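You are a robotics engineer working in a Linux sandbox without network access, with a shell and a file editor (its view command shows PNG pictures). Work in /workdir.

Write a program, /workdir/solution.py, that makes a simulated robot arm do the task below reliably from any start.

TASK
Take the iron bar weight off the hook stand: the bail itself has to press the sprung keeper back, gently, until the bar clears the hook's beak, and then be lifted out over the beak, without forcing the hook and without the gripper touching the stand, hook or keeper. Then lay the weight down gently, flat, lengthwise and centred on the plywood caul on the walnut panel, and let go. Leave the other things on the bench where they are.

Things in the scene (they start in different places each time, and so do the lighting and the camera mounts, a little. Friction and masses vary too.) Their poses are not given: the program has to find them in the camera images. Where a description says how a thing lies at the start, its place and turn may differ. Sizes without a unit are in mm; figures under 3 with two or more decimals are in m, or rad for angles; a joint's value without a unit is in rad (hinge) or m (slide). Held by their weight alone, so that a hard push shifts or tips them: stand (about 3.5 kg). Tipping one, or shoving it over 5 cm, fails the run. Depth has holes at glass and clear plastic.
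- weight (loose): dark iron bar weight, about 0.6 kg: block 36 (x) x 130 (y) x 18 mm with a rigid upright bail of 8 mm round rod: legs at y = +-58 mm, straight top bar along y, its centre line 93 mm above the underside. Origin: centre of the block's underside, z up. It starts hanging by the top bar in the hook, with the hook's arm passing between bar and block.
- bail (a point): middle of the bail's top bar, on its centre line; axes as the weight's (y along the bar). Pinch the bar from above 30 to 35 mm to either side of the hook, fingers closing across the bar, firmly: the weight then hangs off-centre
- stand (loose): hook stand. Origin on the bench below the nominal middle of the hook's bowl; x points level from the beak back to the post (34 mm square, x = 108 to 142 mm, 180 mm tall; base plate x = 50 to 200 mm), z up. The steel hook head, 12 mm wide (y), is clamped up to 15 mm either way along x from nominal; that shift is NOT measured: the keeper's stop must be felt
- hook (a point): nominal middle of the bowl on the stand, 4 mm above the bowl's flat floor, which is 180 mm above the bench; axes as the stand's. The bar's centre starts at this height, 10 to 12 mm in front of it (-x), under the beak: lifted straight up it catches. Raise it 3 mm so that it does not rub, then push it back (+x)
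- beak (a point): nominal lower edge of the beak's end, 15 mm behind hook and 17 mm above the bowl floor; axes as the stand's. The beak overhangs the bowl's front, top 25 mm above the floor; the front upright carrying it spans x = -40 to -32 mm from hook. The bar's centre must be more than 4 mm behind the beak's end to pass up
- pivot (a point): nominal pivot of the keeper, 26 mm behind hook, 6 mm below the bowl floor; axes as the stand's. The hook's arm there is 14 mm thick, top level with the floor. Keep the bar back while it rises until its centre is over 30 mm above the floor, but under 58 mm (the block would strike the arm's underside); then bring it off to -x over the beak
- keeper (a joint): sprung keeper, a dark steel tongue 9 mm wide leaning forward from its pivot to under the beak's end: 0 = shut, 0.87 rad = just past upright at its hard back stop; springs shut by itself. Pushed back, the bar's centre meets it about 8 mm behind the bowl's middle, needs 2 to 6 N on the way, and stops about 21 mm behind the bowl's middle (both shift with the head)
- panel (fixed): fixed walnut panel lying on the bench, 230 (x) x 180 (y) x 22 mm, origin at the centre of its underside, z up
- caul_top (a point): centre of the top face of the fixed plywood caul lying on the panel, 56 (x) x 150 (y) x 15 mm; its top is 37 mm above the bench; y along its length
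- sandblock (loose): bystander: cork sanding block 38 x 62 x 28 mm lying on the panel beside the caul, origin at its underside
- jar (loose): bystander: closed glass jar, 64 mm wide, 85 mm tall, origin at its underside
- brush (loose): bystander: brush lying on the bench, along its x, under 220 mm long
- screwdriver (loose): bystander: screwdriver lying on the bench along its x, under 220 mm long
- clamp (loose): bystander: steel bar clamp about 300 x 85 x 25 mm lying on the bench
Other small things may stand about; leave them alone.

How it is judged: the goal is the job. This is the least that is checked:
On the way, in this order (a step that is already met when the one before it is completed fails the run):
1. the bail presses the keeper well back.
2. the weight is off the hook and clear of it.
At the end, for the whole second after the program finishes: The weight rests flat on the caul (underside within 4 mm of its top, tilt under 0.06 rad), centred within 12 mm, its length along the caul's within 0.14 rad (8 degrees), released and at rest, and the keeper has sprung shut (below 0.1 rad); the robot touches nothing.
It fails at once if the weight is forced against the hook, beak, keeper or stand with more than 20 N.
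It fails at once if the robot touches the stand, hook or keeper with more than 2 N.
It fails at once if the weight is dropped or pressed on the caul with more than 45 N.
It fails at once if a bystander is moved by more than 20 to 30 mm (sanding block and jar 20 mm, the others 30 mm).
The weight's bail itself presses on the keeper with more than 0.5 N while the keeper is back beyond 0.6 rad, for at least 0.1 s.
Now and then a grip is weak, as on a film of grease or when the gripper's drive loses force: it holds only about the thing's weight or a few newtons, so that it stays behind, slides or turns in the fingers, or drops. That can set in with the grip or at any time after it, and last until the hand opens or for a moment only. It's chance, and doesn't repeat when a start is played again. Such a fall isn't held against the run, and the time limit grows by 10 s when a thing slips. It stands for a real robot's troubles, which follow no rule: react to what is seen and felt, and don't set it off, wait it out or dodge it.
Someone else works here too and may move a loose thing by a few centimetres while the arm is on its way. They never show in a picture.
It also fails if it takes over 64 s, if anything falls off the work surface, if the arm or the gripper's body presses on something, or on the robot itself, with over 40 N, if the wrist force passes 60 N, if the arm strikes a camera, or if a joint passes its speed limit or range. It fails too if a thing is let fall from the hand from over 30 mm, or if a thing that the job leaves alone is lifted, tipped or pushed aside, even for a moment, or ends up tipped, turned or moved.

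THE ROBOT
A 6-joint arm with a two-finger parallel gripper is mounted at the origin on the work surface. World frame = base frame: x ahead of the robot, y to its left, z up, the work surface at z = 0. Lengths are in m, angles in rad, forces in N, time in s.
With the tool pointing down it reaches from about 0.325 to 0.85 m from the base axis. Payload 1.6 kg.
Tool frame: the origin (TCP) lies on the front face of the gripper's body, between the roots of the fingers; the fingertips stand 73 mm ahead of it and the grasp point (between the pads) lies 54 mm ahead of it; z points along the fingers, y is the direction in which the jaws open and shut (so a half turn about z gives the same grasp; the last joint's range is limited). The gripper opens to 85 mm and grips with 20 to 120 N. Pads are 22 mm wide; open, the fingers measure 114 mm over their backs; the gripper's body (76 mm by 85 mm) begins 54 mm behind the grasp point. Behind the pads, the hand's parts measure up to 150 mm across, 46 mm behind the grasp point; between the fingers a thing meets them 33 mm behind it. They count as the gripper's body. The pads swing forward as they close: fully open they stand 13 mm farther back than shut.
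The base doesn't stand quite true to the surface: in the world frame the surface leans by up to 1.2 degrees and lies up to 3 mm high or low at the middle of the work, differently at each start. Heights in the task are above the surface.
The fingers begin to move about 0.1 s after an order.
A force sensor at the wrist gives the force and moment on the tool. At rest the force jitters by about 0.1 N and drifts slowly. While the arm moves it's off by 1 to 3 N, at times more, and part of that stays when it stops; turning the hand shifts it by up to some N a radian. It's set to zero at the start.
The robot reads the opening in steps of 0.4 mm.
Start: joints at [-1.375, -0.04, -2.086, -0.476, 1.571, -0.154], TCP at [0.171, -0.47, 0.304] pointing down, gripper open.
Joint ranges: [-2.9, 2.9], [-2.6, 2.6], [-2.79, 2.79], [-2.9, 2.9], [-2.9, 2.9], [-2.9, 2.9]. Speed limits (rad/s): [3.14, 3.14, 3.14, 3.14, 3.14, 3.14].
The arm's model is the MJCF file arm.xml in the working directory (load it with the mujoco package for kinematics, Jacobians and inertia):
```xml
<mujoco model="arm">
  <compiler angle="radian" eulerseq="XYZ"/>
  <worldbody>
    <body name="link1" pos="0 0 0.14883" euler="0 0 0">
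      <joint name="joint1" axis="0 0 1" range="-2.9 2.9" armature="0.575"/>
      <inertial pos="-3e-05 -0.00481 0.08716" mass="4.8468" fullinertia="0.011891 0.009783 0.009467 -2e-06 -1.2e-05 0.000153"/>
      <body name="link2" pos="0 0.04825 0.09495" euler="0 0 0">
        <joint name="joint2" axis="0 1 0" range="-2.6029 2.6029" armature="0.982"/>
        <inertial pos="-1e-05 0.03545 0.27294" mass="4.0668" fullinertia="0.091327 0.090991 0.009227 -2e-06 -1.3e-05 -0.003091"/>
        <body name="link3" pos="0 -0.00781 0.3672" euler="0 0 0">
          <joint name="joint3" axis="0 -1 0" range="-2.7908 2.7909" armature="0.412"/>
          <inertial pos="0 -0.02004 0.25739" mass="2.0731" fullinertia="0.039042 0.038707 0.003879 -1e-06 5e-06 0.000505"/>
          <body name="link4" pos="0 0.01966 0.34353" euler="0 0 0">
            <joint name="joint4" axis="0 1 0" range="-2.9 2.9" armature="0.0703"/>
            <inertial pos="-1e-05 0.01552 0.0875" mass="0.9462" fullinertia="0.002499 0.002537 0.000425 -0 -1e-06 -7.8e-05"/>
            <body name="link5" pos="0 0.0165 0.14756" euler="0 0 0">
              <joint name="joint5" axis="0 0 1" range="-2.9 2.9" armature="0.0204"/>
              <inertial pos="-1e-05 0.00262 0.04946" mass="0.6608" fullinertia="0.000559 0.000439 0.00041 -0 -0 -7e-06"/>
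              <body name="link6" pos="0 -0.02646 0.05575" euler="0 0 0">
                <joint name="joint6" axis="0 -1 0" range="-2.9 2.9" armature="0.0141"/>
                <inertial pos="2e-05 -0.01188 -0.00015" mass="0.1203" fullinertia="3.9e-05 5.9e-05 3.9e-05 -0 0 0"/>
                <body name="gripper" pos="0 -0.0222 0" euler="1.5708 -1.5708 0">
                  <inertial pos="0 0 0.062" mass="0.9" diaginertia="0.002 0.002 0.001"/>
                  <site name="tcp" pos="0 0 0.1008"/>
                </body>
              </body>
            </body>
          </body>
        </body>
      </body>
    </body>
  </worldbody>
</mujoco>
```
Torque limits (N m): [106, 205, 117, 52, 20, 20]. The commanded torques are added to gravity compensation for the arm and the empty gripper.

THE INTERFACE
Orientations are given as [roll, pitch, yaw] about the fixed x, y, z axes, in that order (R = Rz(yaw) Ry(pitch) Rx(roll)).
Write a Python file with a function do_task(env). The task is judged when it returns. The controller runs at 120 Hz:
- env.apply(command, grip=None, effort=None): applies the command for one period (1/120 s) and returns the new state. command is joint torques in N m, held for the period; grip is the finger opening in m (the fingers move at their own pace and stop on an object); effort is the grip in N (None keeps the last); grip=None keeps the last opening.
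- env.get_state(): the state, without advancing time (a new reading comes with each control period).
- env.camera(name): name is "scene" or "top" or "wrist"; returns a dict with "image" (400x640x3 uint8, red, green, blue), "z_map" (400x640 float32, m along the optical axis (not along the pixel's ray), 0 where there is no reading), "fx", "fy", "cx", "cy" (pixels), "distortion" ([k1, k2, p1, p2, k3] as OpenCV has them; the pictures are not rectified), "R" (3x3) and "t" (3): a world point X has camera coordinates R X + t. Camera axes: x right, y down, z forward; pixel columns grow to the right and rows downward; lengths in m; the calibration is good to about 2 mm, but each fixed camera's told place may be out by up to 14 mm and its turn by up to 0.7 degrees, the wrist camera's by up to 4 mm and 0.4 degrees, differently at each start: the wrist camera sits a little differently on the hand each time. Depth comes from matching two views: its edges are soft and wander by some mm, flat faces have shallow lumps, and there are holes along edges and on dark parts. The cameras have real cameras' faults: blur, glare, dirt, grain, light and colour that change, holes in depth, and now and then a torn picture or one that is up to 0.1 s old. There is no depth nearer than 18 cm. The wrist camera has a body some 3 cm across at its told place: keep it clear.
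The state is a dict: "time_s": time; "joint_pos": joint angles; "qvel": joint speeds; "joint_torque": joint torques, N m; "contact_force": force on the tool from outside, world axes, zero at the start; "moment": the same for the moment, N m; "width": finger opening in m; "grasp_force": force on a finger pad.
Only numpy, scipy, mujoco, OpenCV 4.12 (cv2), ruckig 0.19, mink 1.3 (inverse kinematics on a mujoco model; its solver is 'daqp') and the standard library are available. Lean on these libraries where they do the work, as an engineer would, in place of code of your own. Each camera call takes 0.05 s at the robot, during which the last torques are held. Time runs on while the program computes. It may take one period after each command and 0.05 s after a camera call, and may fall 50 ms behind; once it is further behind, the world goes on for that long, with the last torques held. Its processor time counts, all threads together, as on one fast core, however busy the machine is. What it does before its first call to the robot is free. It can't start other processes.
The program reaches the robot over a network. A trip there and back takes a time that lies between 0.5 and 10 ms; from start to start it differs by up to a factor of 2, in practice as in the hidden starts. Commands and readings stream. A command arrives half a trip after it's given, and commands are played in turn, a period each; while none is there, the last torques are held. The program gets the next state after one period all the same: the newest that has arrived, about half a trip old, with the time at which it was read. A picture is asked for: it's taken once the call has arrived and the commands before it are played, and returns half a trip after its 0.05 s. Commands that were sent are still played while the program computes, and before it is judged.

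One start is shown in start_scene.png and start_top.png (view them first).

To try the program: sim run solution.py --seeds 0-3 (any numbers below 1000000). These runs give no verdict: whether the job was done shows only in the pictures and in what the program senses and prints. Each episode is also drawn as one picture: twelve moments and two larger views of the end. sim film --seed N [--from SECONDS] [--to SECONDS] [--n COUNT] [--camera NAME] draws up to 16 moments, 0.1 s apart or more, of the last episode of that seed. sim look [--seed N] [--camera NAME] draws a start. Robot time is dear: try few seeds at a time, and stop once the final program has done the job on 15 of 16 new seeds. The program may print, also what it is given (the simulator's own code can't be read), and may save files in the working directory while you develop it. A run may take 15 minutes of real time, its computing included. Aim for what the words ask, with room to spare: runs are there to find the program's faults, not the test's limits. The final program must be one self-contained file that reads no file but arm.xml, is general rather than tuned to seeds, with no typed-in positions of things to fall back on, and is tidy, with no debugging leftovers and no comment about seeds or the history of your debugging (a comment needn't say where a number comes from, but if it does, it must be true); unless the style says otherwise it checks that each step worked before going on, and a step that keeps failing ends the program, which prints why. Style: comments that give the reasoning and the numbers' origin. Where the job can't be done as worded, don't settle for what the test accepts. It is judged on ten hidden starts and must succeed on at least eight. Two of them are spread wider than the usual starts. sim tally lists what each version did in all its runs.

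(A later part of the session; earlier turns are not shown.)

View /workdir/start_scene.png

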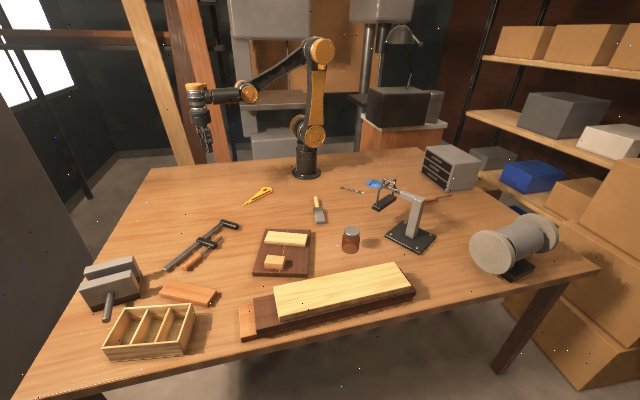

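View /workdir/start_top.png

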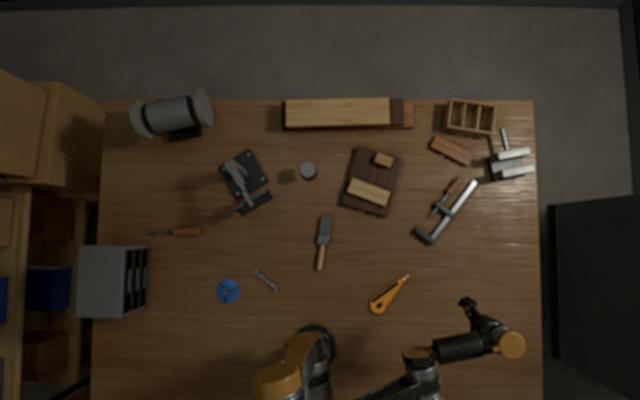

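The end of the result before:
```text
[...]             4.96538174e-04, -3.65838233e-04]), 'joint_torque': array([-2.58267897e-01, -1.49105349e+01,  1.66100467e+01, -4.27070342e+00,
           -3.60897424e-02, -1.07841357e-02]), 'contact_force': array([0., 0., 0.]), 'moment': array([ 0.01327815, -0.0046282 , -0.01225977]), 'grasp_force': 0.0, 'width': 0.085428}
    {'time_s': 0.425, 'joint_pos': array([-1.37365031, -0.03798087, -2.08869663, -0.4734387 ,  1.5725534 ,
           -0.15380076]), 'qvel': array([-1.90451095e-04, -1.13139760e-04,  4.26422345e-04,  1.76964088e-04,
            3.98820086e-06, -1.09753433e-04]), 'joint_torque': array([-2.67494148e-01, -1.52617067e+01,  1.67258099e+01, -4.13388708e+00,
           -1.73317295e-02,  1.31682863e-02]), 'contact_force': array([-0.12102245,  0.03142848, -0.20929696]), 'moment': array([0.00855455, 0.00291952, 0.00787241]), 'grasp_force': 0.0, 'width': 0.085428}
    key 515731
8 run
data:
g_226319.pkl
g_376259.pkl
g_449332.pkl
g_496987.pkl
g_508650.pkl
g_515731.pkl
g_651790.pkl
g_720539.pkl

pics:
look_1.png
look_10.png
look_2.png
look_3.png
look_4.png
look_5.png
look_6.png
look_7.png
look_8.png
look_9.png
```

```bash
cd /workdir; i=0; for k in 508650 226319 651790 496987 376259 449332 720539 515731; do [ -f data/g_$k.pkl ] && mv data/g_$k.pkl data/g$i.pkl; i=$((i+1)); done
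cat > a1.py <<'E'
import numpy as np,pickle,cv2,mujoco
np.set_printoptions(precision=4,suppress=True)
m=mujoco.MjModel.from_xml_path('arm.xml');D=mujoco.MjData(m)
def cloud(c):
    u,v=np.meshgrid(np.arange(640.),np.arange(400.))
    K=np.array([[c['fx'],0,c['cx']],[0,c['fy'],c['cy']],[0,0,1]])
    n=cv2.undistortPoints(np.dstack([u,v]).reshape(-1,1,2),K,np.array(c['distortion'])).reshape(400,640,2)
    P=np.dstack([n,np.ones((400,640))])*c['z_map'][...,None]
    return (P-c['t'])@np.array(c['R'])
if __name__=='__main__':
  rows=[]
  for i in range(4):
    d=pickle.load(open(f'data/g{i}.pkl','rb'))
    D.qpos[:]=d['s']['joint_pos'];mujoco.mj_forward(m,D);R=D.site_xmat[0].reshape(3,3);p=D.site_xpos[0]
    row=[]
    for n in ['top','scene','wrist']:
        c=d[n][0];Rc=np.array(c['R']);pos=-Rc.T@c['t']
        print(n,c['fx'],c['fy'],c['cx'],c['cy'],np.array(c['distortion']),pos,list(c))
        if n=='wrist':print(R,R.T@(pos-p),R.T@Rc.T)
        P=cloud(c);h=cv2.applyColorMap(np.clip((P[...,2]+.03)/.27*255,0,255).astype('uint8'),cv2.COLORMAP_TURBO);h[c['z_map']==0]=0
        row.append(h)
    rows.append(np.hstack(row))
  cv2.imwrite('m.png',np.vstack(rows[:3]))
E
python a1.py
```

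View /workdir/m.png

```text
top 333.7142857142857 333.7142857142857 323.5 205.7857142857143 [-0.0309  0.      0.      0.      0.    ] [ 0.4468 -0.069   1.2761] ['image', 'z_map', 'fx', 'fy', 'cx', 'cy', 'distortion', 'R', 't']
scene 275.22222222222223 275.22222222222223 319.5 199.5 [-0.0033  0.0014  0.      0.      0.    ] [ 1.3467 -0.3139  0.7236] ['image', 'z_map', 'fx', 'fy', 'cx', 'cy', 'distortion', 'R', 't']
wrist 390.64 390.09 317.16 199.82 [-0.0545  0.0637  0.0004  0.0006 -0.0215] [ 0.1766 -0.5383  0.3701] ['image', 'z_map', 'fx', 'fy', 'cx', 'cy', 'distortion', 'R', 't']
[[ 0.3438 -0.939  -0.001 ]
 [-0.939  -0.3438  0.0064]
 [-0.0063 -0.0013 -1.    ]] [ 0.0668  0.0193 -0.0692] [[-0.0006 -0.9653 -0.261 ]
 [ 1.     -0.0009  0.001 ]
 [-0.0012 -0.261   0.9653]]
top 333.7142857142857 333.7142857142857 323.5 205.7857142857143 [-0.0309  0.      0.      0.      0.    ] [ 0.4403 -0.0398  1.2899] ['image', 'z_map', 'fx', 'fy', 'cx', 'cy', 'distortion', 'R', 't']
scene 275.22222222222223 275.22222222222223 319.5 199.5 [-0.0033  0.0014  0.      0.      0.    ] [ 1.3638 -0.3242  0.6646] ['image', 'z_map', 'fx', 'fy', 'cx', 'cy', 'distortion', 'R', 't']
wrist 390.64 390.09 317.16 199.82 [-0.0545  0.0637  0.0004  0.0006 -0.0215] [ 0.1752 -0.5388  0.3701] ['image', 'z_map', 'fx', 'fy', 'cx', 'cy', 'distortion', 'R', 't']
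[[ 0.3416 -0.9398 -0.003 ]
 [-0.9398 -0.3416  0.006 ]
 [-0.0066  0.0008 -1.    ]] [ 0.0668  0.0193 -0.0692] [[-0.0006 -0.9654 -0.261 ]
 [ 1.     -0.0009  0.001 ]
 [-0.0012 -0.261   0.9654]]
top 333.7142857142857 333.7142857142857 323.5 205.7857142857143 [-0.0309  0.      0.      0.      0.    ] [ 0.4329 -0.0461  1.3017] ['image', 'z_map', 'fx', 'fy', 'cx', 'cy', 'distortion', 'R', 't']
scene 275.22222222222223 275.22222222222223 319.5 199.5 [-0.0033  0.0014  0.      0.      0.    ] [ 1.3607 -0.303   0.7008] ['image', 'z_map', 'fx', 'fy', 'cx', 'cy', 'distortion', 'R', 't']
wrist 390.64 390.09 317.16 199.82 [-0.0545  0.0637  0.0004  0.0006 -0.0215] [ 0.1767 -0.5383  0.3701] ['image', 'z_map', 'fx', 'fy', 'cx', 'cy', 'distortion', 'R', 't']
[[ 0.3438 -0.939  -0.0002]
 [-0.939  -0.3438  0.0065]
 [-0.0062 -0.0021 -1.    ]] [ 0.0668  0.0193 -0.0692] [[-0.0006 -0.9654 -0.261 ]
 [ 1.     -0.0009  0.001 ]
 [-0.0012 -0.2609  0.9654]]
top 333.7142857142857 333.7142857142857 323.5 205.7857142857143 [-0.0309  0.      0.      0.      0.    ] [ 0.4237 -0.0518  1.2974] ['image', 'z_map', 'fx', 'fy', 'cx', 'cy', 'distortion', 'R', 't']
scene 275.22222222222223 275.22222222222223 319.5 199.5 [-0.0033  0.0014  0.      0.      0.    ] [ 1.3509 -0.311   0.7163] ['image', 'z_map', 'fx', 'fy', 'cx', 'cy', 'distortion', 'R', 't']
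wrist 390.64 390.09 317.16 199.82 [-0.0545  0.0637  0.0004  0.0006 -0.0215] [ 0.1768 -0.5383  0.3701] ['image', 'z_map', 'fx', 'fy', 'cx', 'cy', 'distortion', 'R', 't']
[[ 0.3438 -0.939   0.0005]
 [-0.939  -0.3438  0.0067]
 [-0.0061 -0.0028 -1.    ]] [ 0.0668  0.0193 -0.0692] [[-0.0006 -0.9654 -0.2609]
 [ 1.     -0.0009  0.001 ]
 [-0.0012 -0.2609  0.9654]]
```

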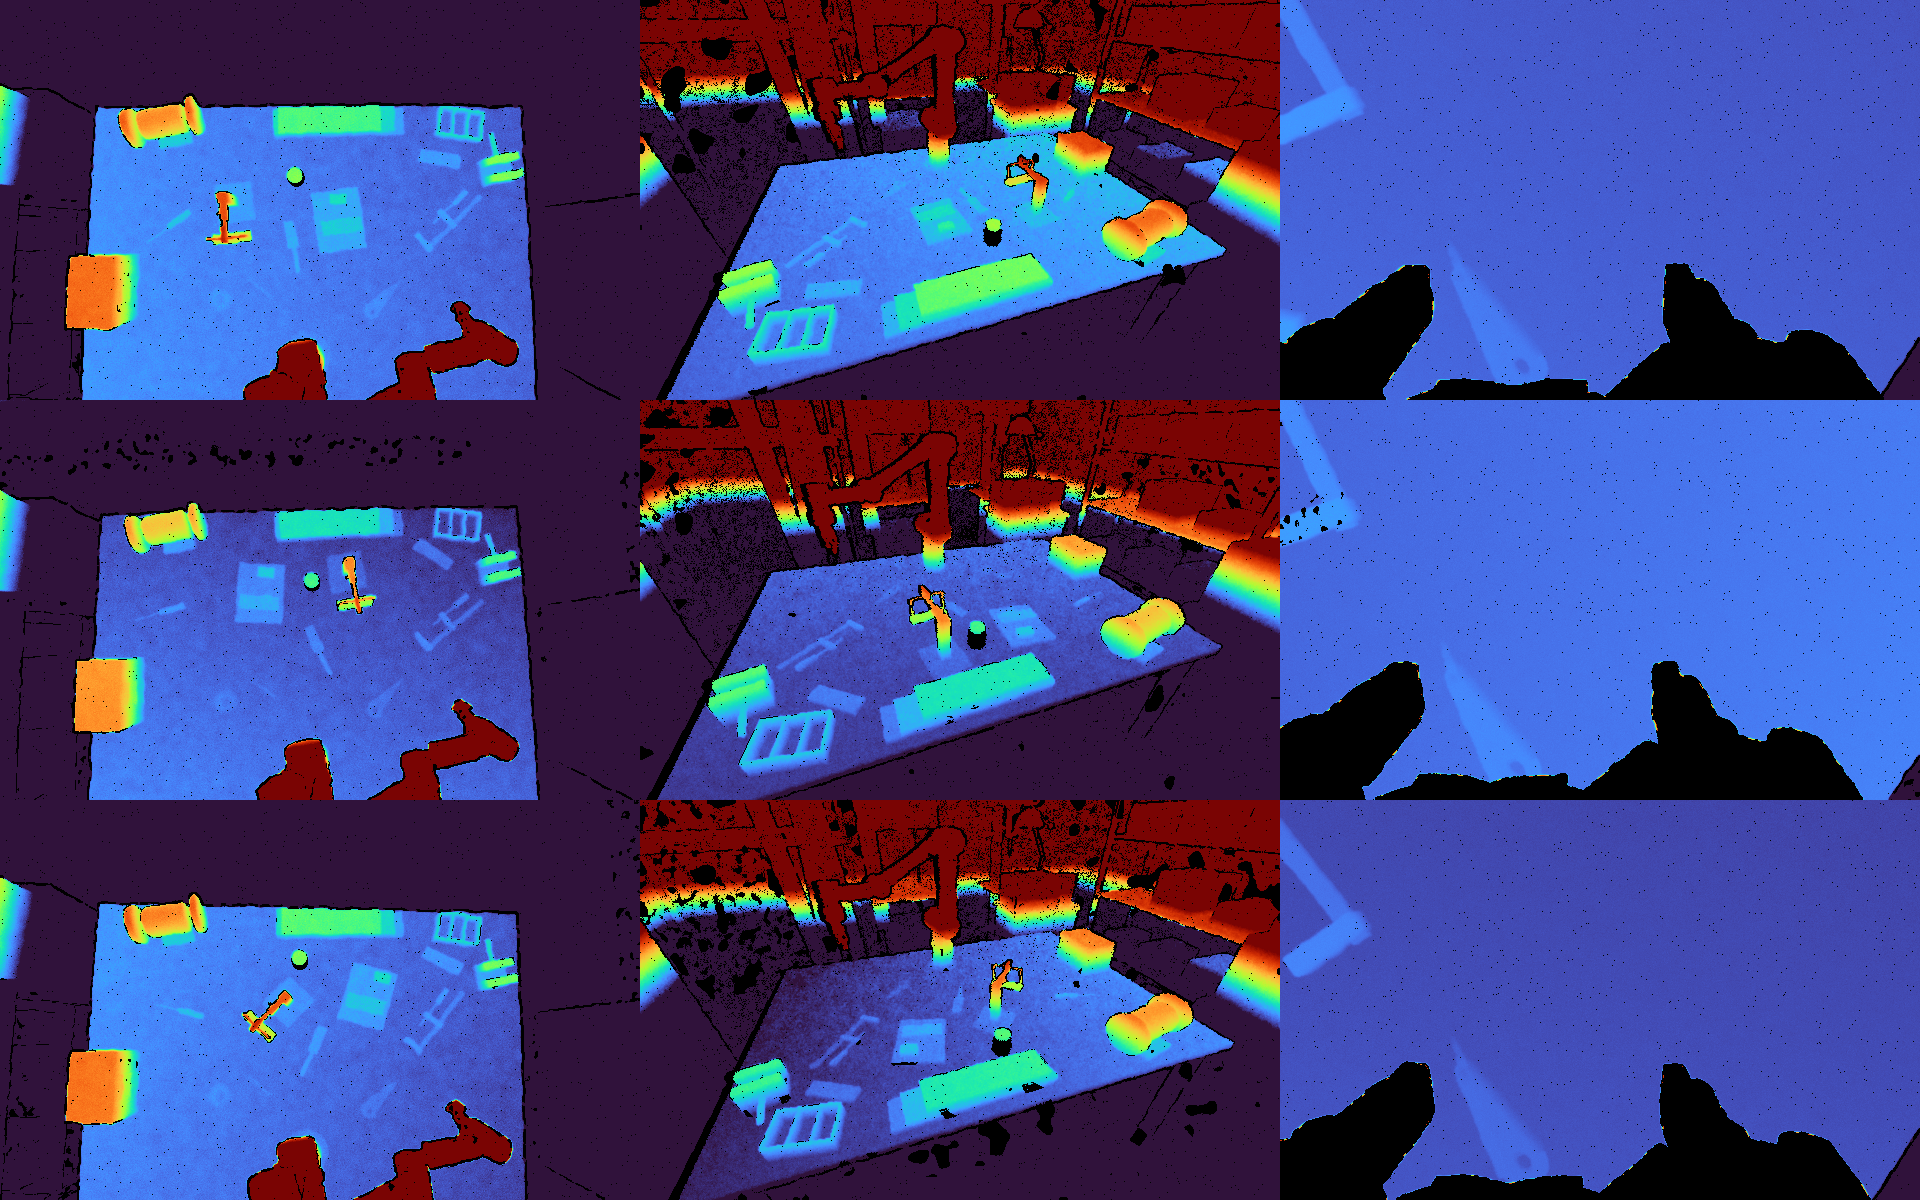

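```bash
cd /workdir; mkdir -p src; cat > src/base.py <<'E'
import cv2, mujoco, numpy as np
from scipy.spatial.transform import Rotation
from scipy import ndimage
cv2.setNumThreads(1)
DT=1/120
_rays={}
def rays(c):
    k=(c['fx'],c['cx'])
    if k not in _rays:
        u,v=np.meshgrid(np.arange(640.),np.arange(400.))
        K=np.array([[c['fx'],0,c['cx']],[0,c['fy'],c['cy']],[0,0,1]])
        n=cv2.undistortPoints(np.dstack([u,v]).reshape(-1,1,2),K,np.array(c['distortion'])).reshape(400,640,2)
        _rays[k]=np.dstack([n,np.ones((400,640))]).astype('f4')
    return _rays[k]
def cloud(c):
    ok=c['z_map']>0
    return (rays(c)[ok]*c['z_map'][ok][:,None]-c['t'])@np.array(c['R'])
def bench(P):
    P=P[::11];P=P[abs(P[:,2])<.06];A=np.c_[P[:,:2],np.ones(len(P))]
    w=np.array([0,0,np.median(P[:,2])])
    for tol in (.02,.012,.008,.005,.004,.004):
        k=abs(P[:,2]-A@w)<tol;w=np.linalg.lstsq(A[k],P[k,2],rcond=None)[0]
    return w
CELL=.005
def hmap(P):
    ij=np.round((P[:,:2]+1.2)/CELL).astype(int);H=np.full((481,481),-1.,'f4')
    np.maximum.at(H,(ij[:,0],ij[:,1]),P[:,2].astype('f4'))
    return np.where(H<-.5,cv2.dilate(H,np.ones((3,3))),H)
def patch(xs,ys,lo,hi):
    return np.array([(x,y,lo,hi,1/len(xs)/len(ys)) for x in xs for y in ys])
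L=np.linspace
STAND=[patch(L(-.02,.13,12),[0],.15,.225),patch([-.011],[-.05,-.04,-.03,.03,.04,.05],.09,.21),patch(L(.04,.18,6),[-.045,.045],-.02,.05),patch([-.08,.175],[-.02,0,.02],-.02,.1)]
CAUL=[patch([-.018,0,.018],L(-.062,.062,7),.030,.045),patch([-.04,.04],L(-.06,.06,5),.015,.029),patch(L(-.02,.02,3),[-.083,.083],.010,.030),patch(L(-.04,.04,3),[-.105,.105],-.01,.012)]
def search(H,T,lo,hi,turn):
    n=len(T);T=np.vstack(T);m=(H>lo)&(H<hi);C=np.argwhere(m);best=(0,)
    flat=C[:,0]*481+C[:,1];Hf=H.ravel()
    for a in np.arange(-turn/2,turn/2,.06):
        o=np.round(T[:,:2]@np.array([[np.cos(a),np.sin(a)],[-np.sin(a),np.cos(a)]])/CELL).astype(int)
        h=Hf[flat[:,None]+o[:,0]*481+o[:,1]];s=((h>T[:,2])&(h<T[:,3]))@T[:,4]/n
        if s.max()>best[0]:best=(s.max(),C[s.argmax()]*CELL-1.2,a)
    return best
def coarse(c):
    P=cloud(c);r=np.hypot(P[:,0],P[:,1]);P=P[(r>.2)&(r<.98)&(P[:,0]>0.05)]
    w=bench(P);P[:,2]-=P[:,:2]@w[:2]+w[2];H=hmap(P[P[:,2]<.26])
    return search(H,STAND,.15,.225,2*np.pi),search(H,CAUL,.03,.045,np.pi)
def down(yaw):
    c,s=np.cos(yaw),np.sin(yaw);return np.array([[c,s,0],[s,-c,0],[0,0,-1.]])
class Arm:
    def __init__(s,env):
        s.env=env;s.m=mujoco.MjModel.from_xml_path('arm.xml');s.d=mujoco.MjData(s.m)
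        s.s=env.get_state();s.q=s.s['joint_pos'].copy();s.I=np.zeros(6);s.log=[]
        s.w=20;s.fr=np.zeros(6)
    def fk(s,q):
        s.d.qpos[:]=q;mujoco.mj_kinematics(s.m,s.d);mujoco.mj_comPos(s.m,s.d)
        J=np.zeros((6,6));mujoco.mj_jacSite(s.m,s.d,J[:3],J[3:],0)
        return s.d.site_xpos[0].copy(),s.d.site_xmat[0].reshape(3,3).copy(),J
    def ik(s,p,R,q,n=30):
        q=q.copy()
        for _ in range(n):
            a,B,J=s.fk(q);e=np.r_[p-a,cv2.Rodrigues(R@B.T)[0].ravel()]
            if abs(e).max()<1e-7:break
            dq=np.linalg.solve(J,e);q+=dq/max(1,abs(dq).max()/.4)
        return q
    def step(s,q,v,a):
        s.q=q;s.d.qpos[:]=q;s.d.qvel[:]=v;s.m.opt.gravity[:]=0;mujoco.mj_forward(s.m,s.d)
        M=np.zeros((6,6))
        for i in range(6):mujoco.mj_mulM(s.m,s.d,M[i],np.eye(6)[i])
        e=q-v*.008-s.s['joint_pos'];ev=v-a*.008-s.s['qvel']
        kp=M@e*s.w**2
        s.I+=kp*DT*4
        tau=M@(a+1.5*s.w*ev)+kp+s.I+s.d.qfrc_bias
        s.s=s.env.apply(tau);t=s.s
        s.log.append(np.r_[t['time_s'],q,v,t['joint_pos'],t['qvel'],tau,tau-M@a-s.d.qfrc_bias,t['contact_force'],t['moment'],t['joint_torque']])
    def hold(s,T):
        for _ in range(int(T/DT)):s.step(s.q,np.zeros(6),np.zeros(6))
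    def go(s,p,yaw,T=None):
        b=np.arctan2(p[1],p[0]);q=s.ik(np.array(p),down(yaw),np.array([b,0,-2,-.45,1.57,(b-yaw+np.pi)%(2*np.pi)-np.pi]))
        q0=s.q.copy();d=q-q0;T=T or max(.8,max(abs(d)/[1.4,1.2,1.2,1.5,1.5,2.4])*1.875)
        n=int(T/DT);T=n*DT
        for u in np.arange(1,n+1)/n:
            s.step(q0+d*(10*u**3-15*u**4+6*u**5),d*(30*u**2-60*u**3+30*u**4)/T,d*(60*u-180*u**2+120*u**3)/T**2)
E
cat > a2.py <<'E'
import sys,pickle,time;sys.path.insert(0,'src')
from base import *
for i in range(8):
    d=pickle.load(open(f'data/g{i}.pkl','rb'));t=time.time();print(coarse(d['top'][0]),time.time()-t)
E
python a2.py
cat src/base.py > t1.py; cat >> t1.py <<'E'
import pickle
def do_task(env):
    A=Arm(env);top=env.camera('top');k=int(abs(top['t'][0])*1e7);S,C=coarse(top);print(k,S,C)
    V=[]
    def look(xy,yaw,z,off):
        R=down(yaw);p=np.r_[xy,z]-R@[off,.019,0];A.go(p,yaw);A.hold(.4)
        V.append((A.s,[env.camera('wrist') for _ in range(2)]));A.s=env.get_state()
    look(C[1],C[2]+np.pi/2,.30,.03)
    look(S[1],S[2]+np.pi/2,.35,.03)
    look(S[1],S[2],.35,.0)
    look(S[1],S[2]-np.pi/2,.35,.03)
    look(S[1],S[2]-np.pi/2,.30,.03)
    p,R,_=A.fk(A.q)
    for d in ([.03,0,0],[.03,0,.03],[0,0,.03],[0,0,0]):A.go(p+d,S[2]-np.pi/2,1.5);A.hold(.3)
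    look(C[1],C[2]-np.pi/2,.30,.03)
    pickle.dump(dict(V=V,S=S,C=C,log=np.array(A.log)),open(f'/workdir/data/w_{k}.pkl','wb'))
E
sim run t1.py --seeds 0-1
```

```text
((np.float64(0.9583333333333333), array([0.455, 0.265]), np.float64(0.21840734641020987)), (np.float64(0.9999999999999999), array([ 0.48, -0.12]), np.float64(0.04920367320510488))) 0.7192349433898926
((np.float64(1.0), array([ 0.555, -0.14 ]), np.float64(-0.021592653589790345)), (np.float64(0.9999999999999999), array([0.56, 0.21]), np.float64(-0.19079632679489533))) 0.21420073509216309
((np.float64(1.0), array([0.485, 0.175]), np.float64(-0.8615926535897911)), (np.float64(0.9999999999999999), array([ 0.57, -0.22]), np.float64(-0.31079632679489544))) 0.24171757698059082
((np.float64(1.0), array([ 0.605, -0.27 ]), np.float64(-0.14159265358979045)), (np.float64(0.9999999999999999), array([0.395, 0.265]), np.float64(-0.19079632679489533))) 0.17350482940673828
((np.float64(0.9583333333333333), array([0.585, 0.325]), np.float64(-0.5015926535897908)), (np.float64(0.9999999999999999), array([ 0.485, -0.275]), np.float64(-0.13079632679489528))) 0.135026216506958
((np.float64(0.9791666666666666), array([ 0.585, -0.31 ]), np.float64(0.15840734641020981)), (np.float64(0.9999999999999999), array([0.51, 0.37]), np.float64(-0.31079632679489544))) 0.25577831268310547
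((np.float64(0.9375), array([0.48 , 0.275]), np.float64(-0.021592653589790345)), (np.float64(0.9999999999999999), array([ 0.43 , -0.175]), np.float64(-0.13079632679489528))) 0.13648366928100586
((np.float64(1.0), array([ 0.53 , -0.235]), np.float64(-0.021592653589790345)), (np.float64(0.9999999999999999), array([0.475, 0.28 ]), np.float64(0.10920367320510493))) 0.17184805870056152
seed 0: ran (19.22 s, 0.75 s of it while the program computed)
  peaks (forces smoothed over 0.04 s; joint_speed as a share of its limit): {'wrist_N': 2.55, 'joint_speed': 0.84}
  printed:
    508650 (np.float64(0.9583333333333333), array([0.455, 0.265]), np.float64(0.21840734641020987)) (np.float64(0.9999999999999999), array([ 0.48, -0.12]), np.float64(0.04920367320510488))
seed 1: ran (19.72 s, 1.07 s of it while the program computed)
  peaks (forces smoothed over 0.04 s; joint_speed as a share of its limit): {'wrist_N': 3.27, 'joint_speed': 0.84}
  printed:
    226319 (np.float64(1.0), array([ 0.555, -0.14 ]), np.float64(-0.021592653589790345)) (np.float64(0.9999999999999999), array([0.56, 0.21]), np.float64(-0.19079632679489533))
seed 0 drawn, picture: /workdir/pics/film_10_0.png
seed 1 drawn, picture: /workdir/pics/film_10_1.png
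2 run
```

```bash
cd /workdir; cat > plot.py <<'E'
import numpy as np,cv2
def plot(t,series,fn,W=1800,h=170):
    rows=[]
    for name,Y in series:
        Y=np.atleast_2d(np.asarray(Y).T);im=np.full((h,W,3),255,'u1');lo,hi=Y.min(),Y.max()+1e-9
        f=lambda y:(h-5-(y-lo)/(hi-lo)*(h-10));g=lambda x:(x-t[0])/(t[-1]-t[0])*W
        for s in range(int(t[0])+1,int(t[-1])+1):cv2.line(im,(int(g(s)),0),(int(g(s)),h),(225,)*3);cv2.putText(im,str(s),(int(g(s)),h-2),0,.35,(0,0,0))
        cv2.line(im,(0,int(np.clip(f(0),-9,999))),(W,int(np.clip(f(0),-9,999))),(180,)*3)
        for y,c in zip(Y,[(0,0,255),(0,150,0),(255,0,0),(0,160,200),(200,0,200),(0,0,0)]):cv2.polylines(im,[np.c_[g(t),f(y)].astype('i4')],False,c)
        cv2.putText(im,f'{name} [{lo:.4g},{hi:.4g}]',(5,15),0,.5,(0,0,0));im[-1]=0;rows.append(im)
    cv2.imwrite(fn,np.vstack(rows))
E
cat > a3.py <<'E'
import pickle;from plot import *;from a1 import cloud
d=pickle.load(open('data/w_508650.pkl','rb'));L=d['log']
plot(L[:,0],[('v',L[:,7:13]),('e123',(L[:,1:7]-L[:,13:19])[:,:3]),('e456',(L[:,1:7]-L[:,13:19])[:,3:]),('qv',L[:,19:25]),('fb123',L[:,31:34]),('fb456',L[:,34:37]),('F',L[:,37:40])],'p.png')
r=[]
for k in (508650,226319):
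    d=pickle.load(open(f'data/w_{k}.pkl','rb'));a=[];b=[]
    for i in (0,1,4):
        c=d['V'][i][1][0];P=cloud(c);h=cv2.applyColorMap(np.clip((P[...,2]+.03)/.27*255,0,255).astype('uint8'),cv2.COLORMAP_TURBO);h[c['z_map']==0]=0
        a.append(c['image'][...,::-1]);b.append(h)
    r+=[np.hstack(a),np.hstack(b)]
cv2.imwrite('m.png',np.vstack(r))
E
python a3.py
```

View /workdir/m.png

View /workdir/p.png

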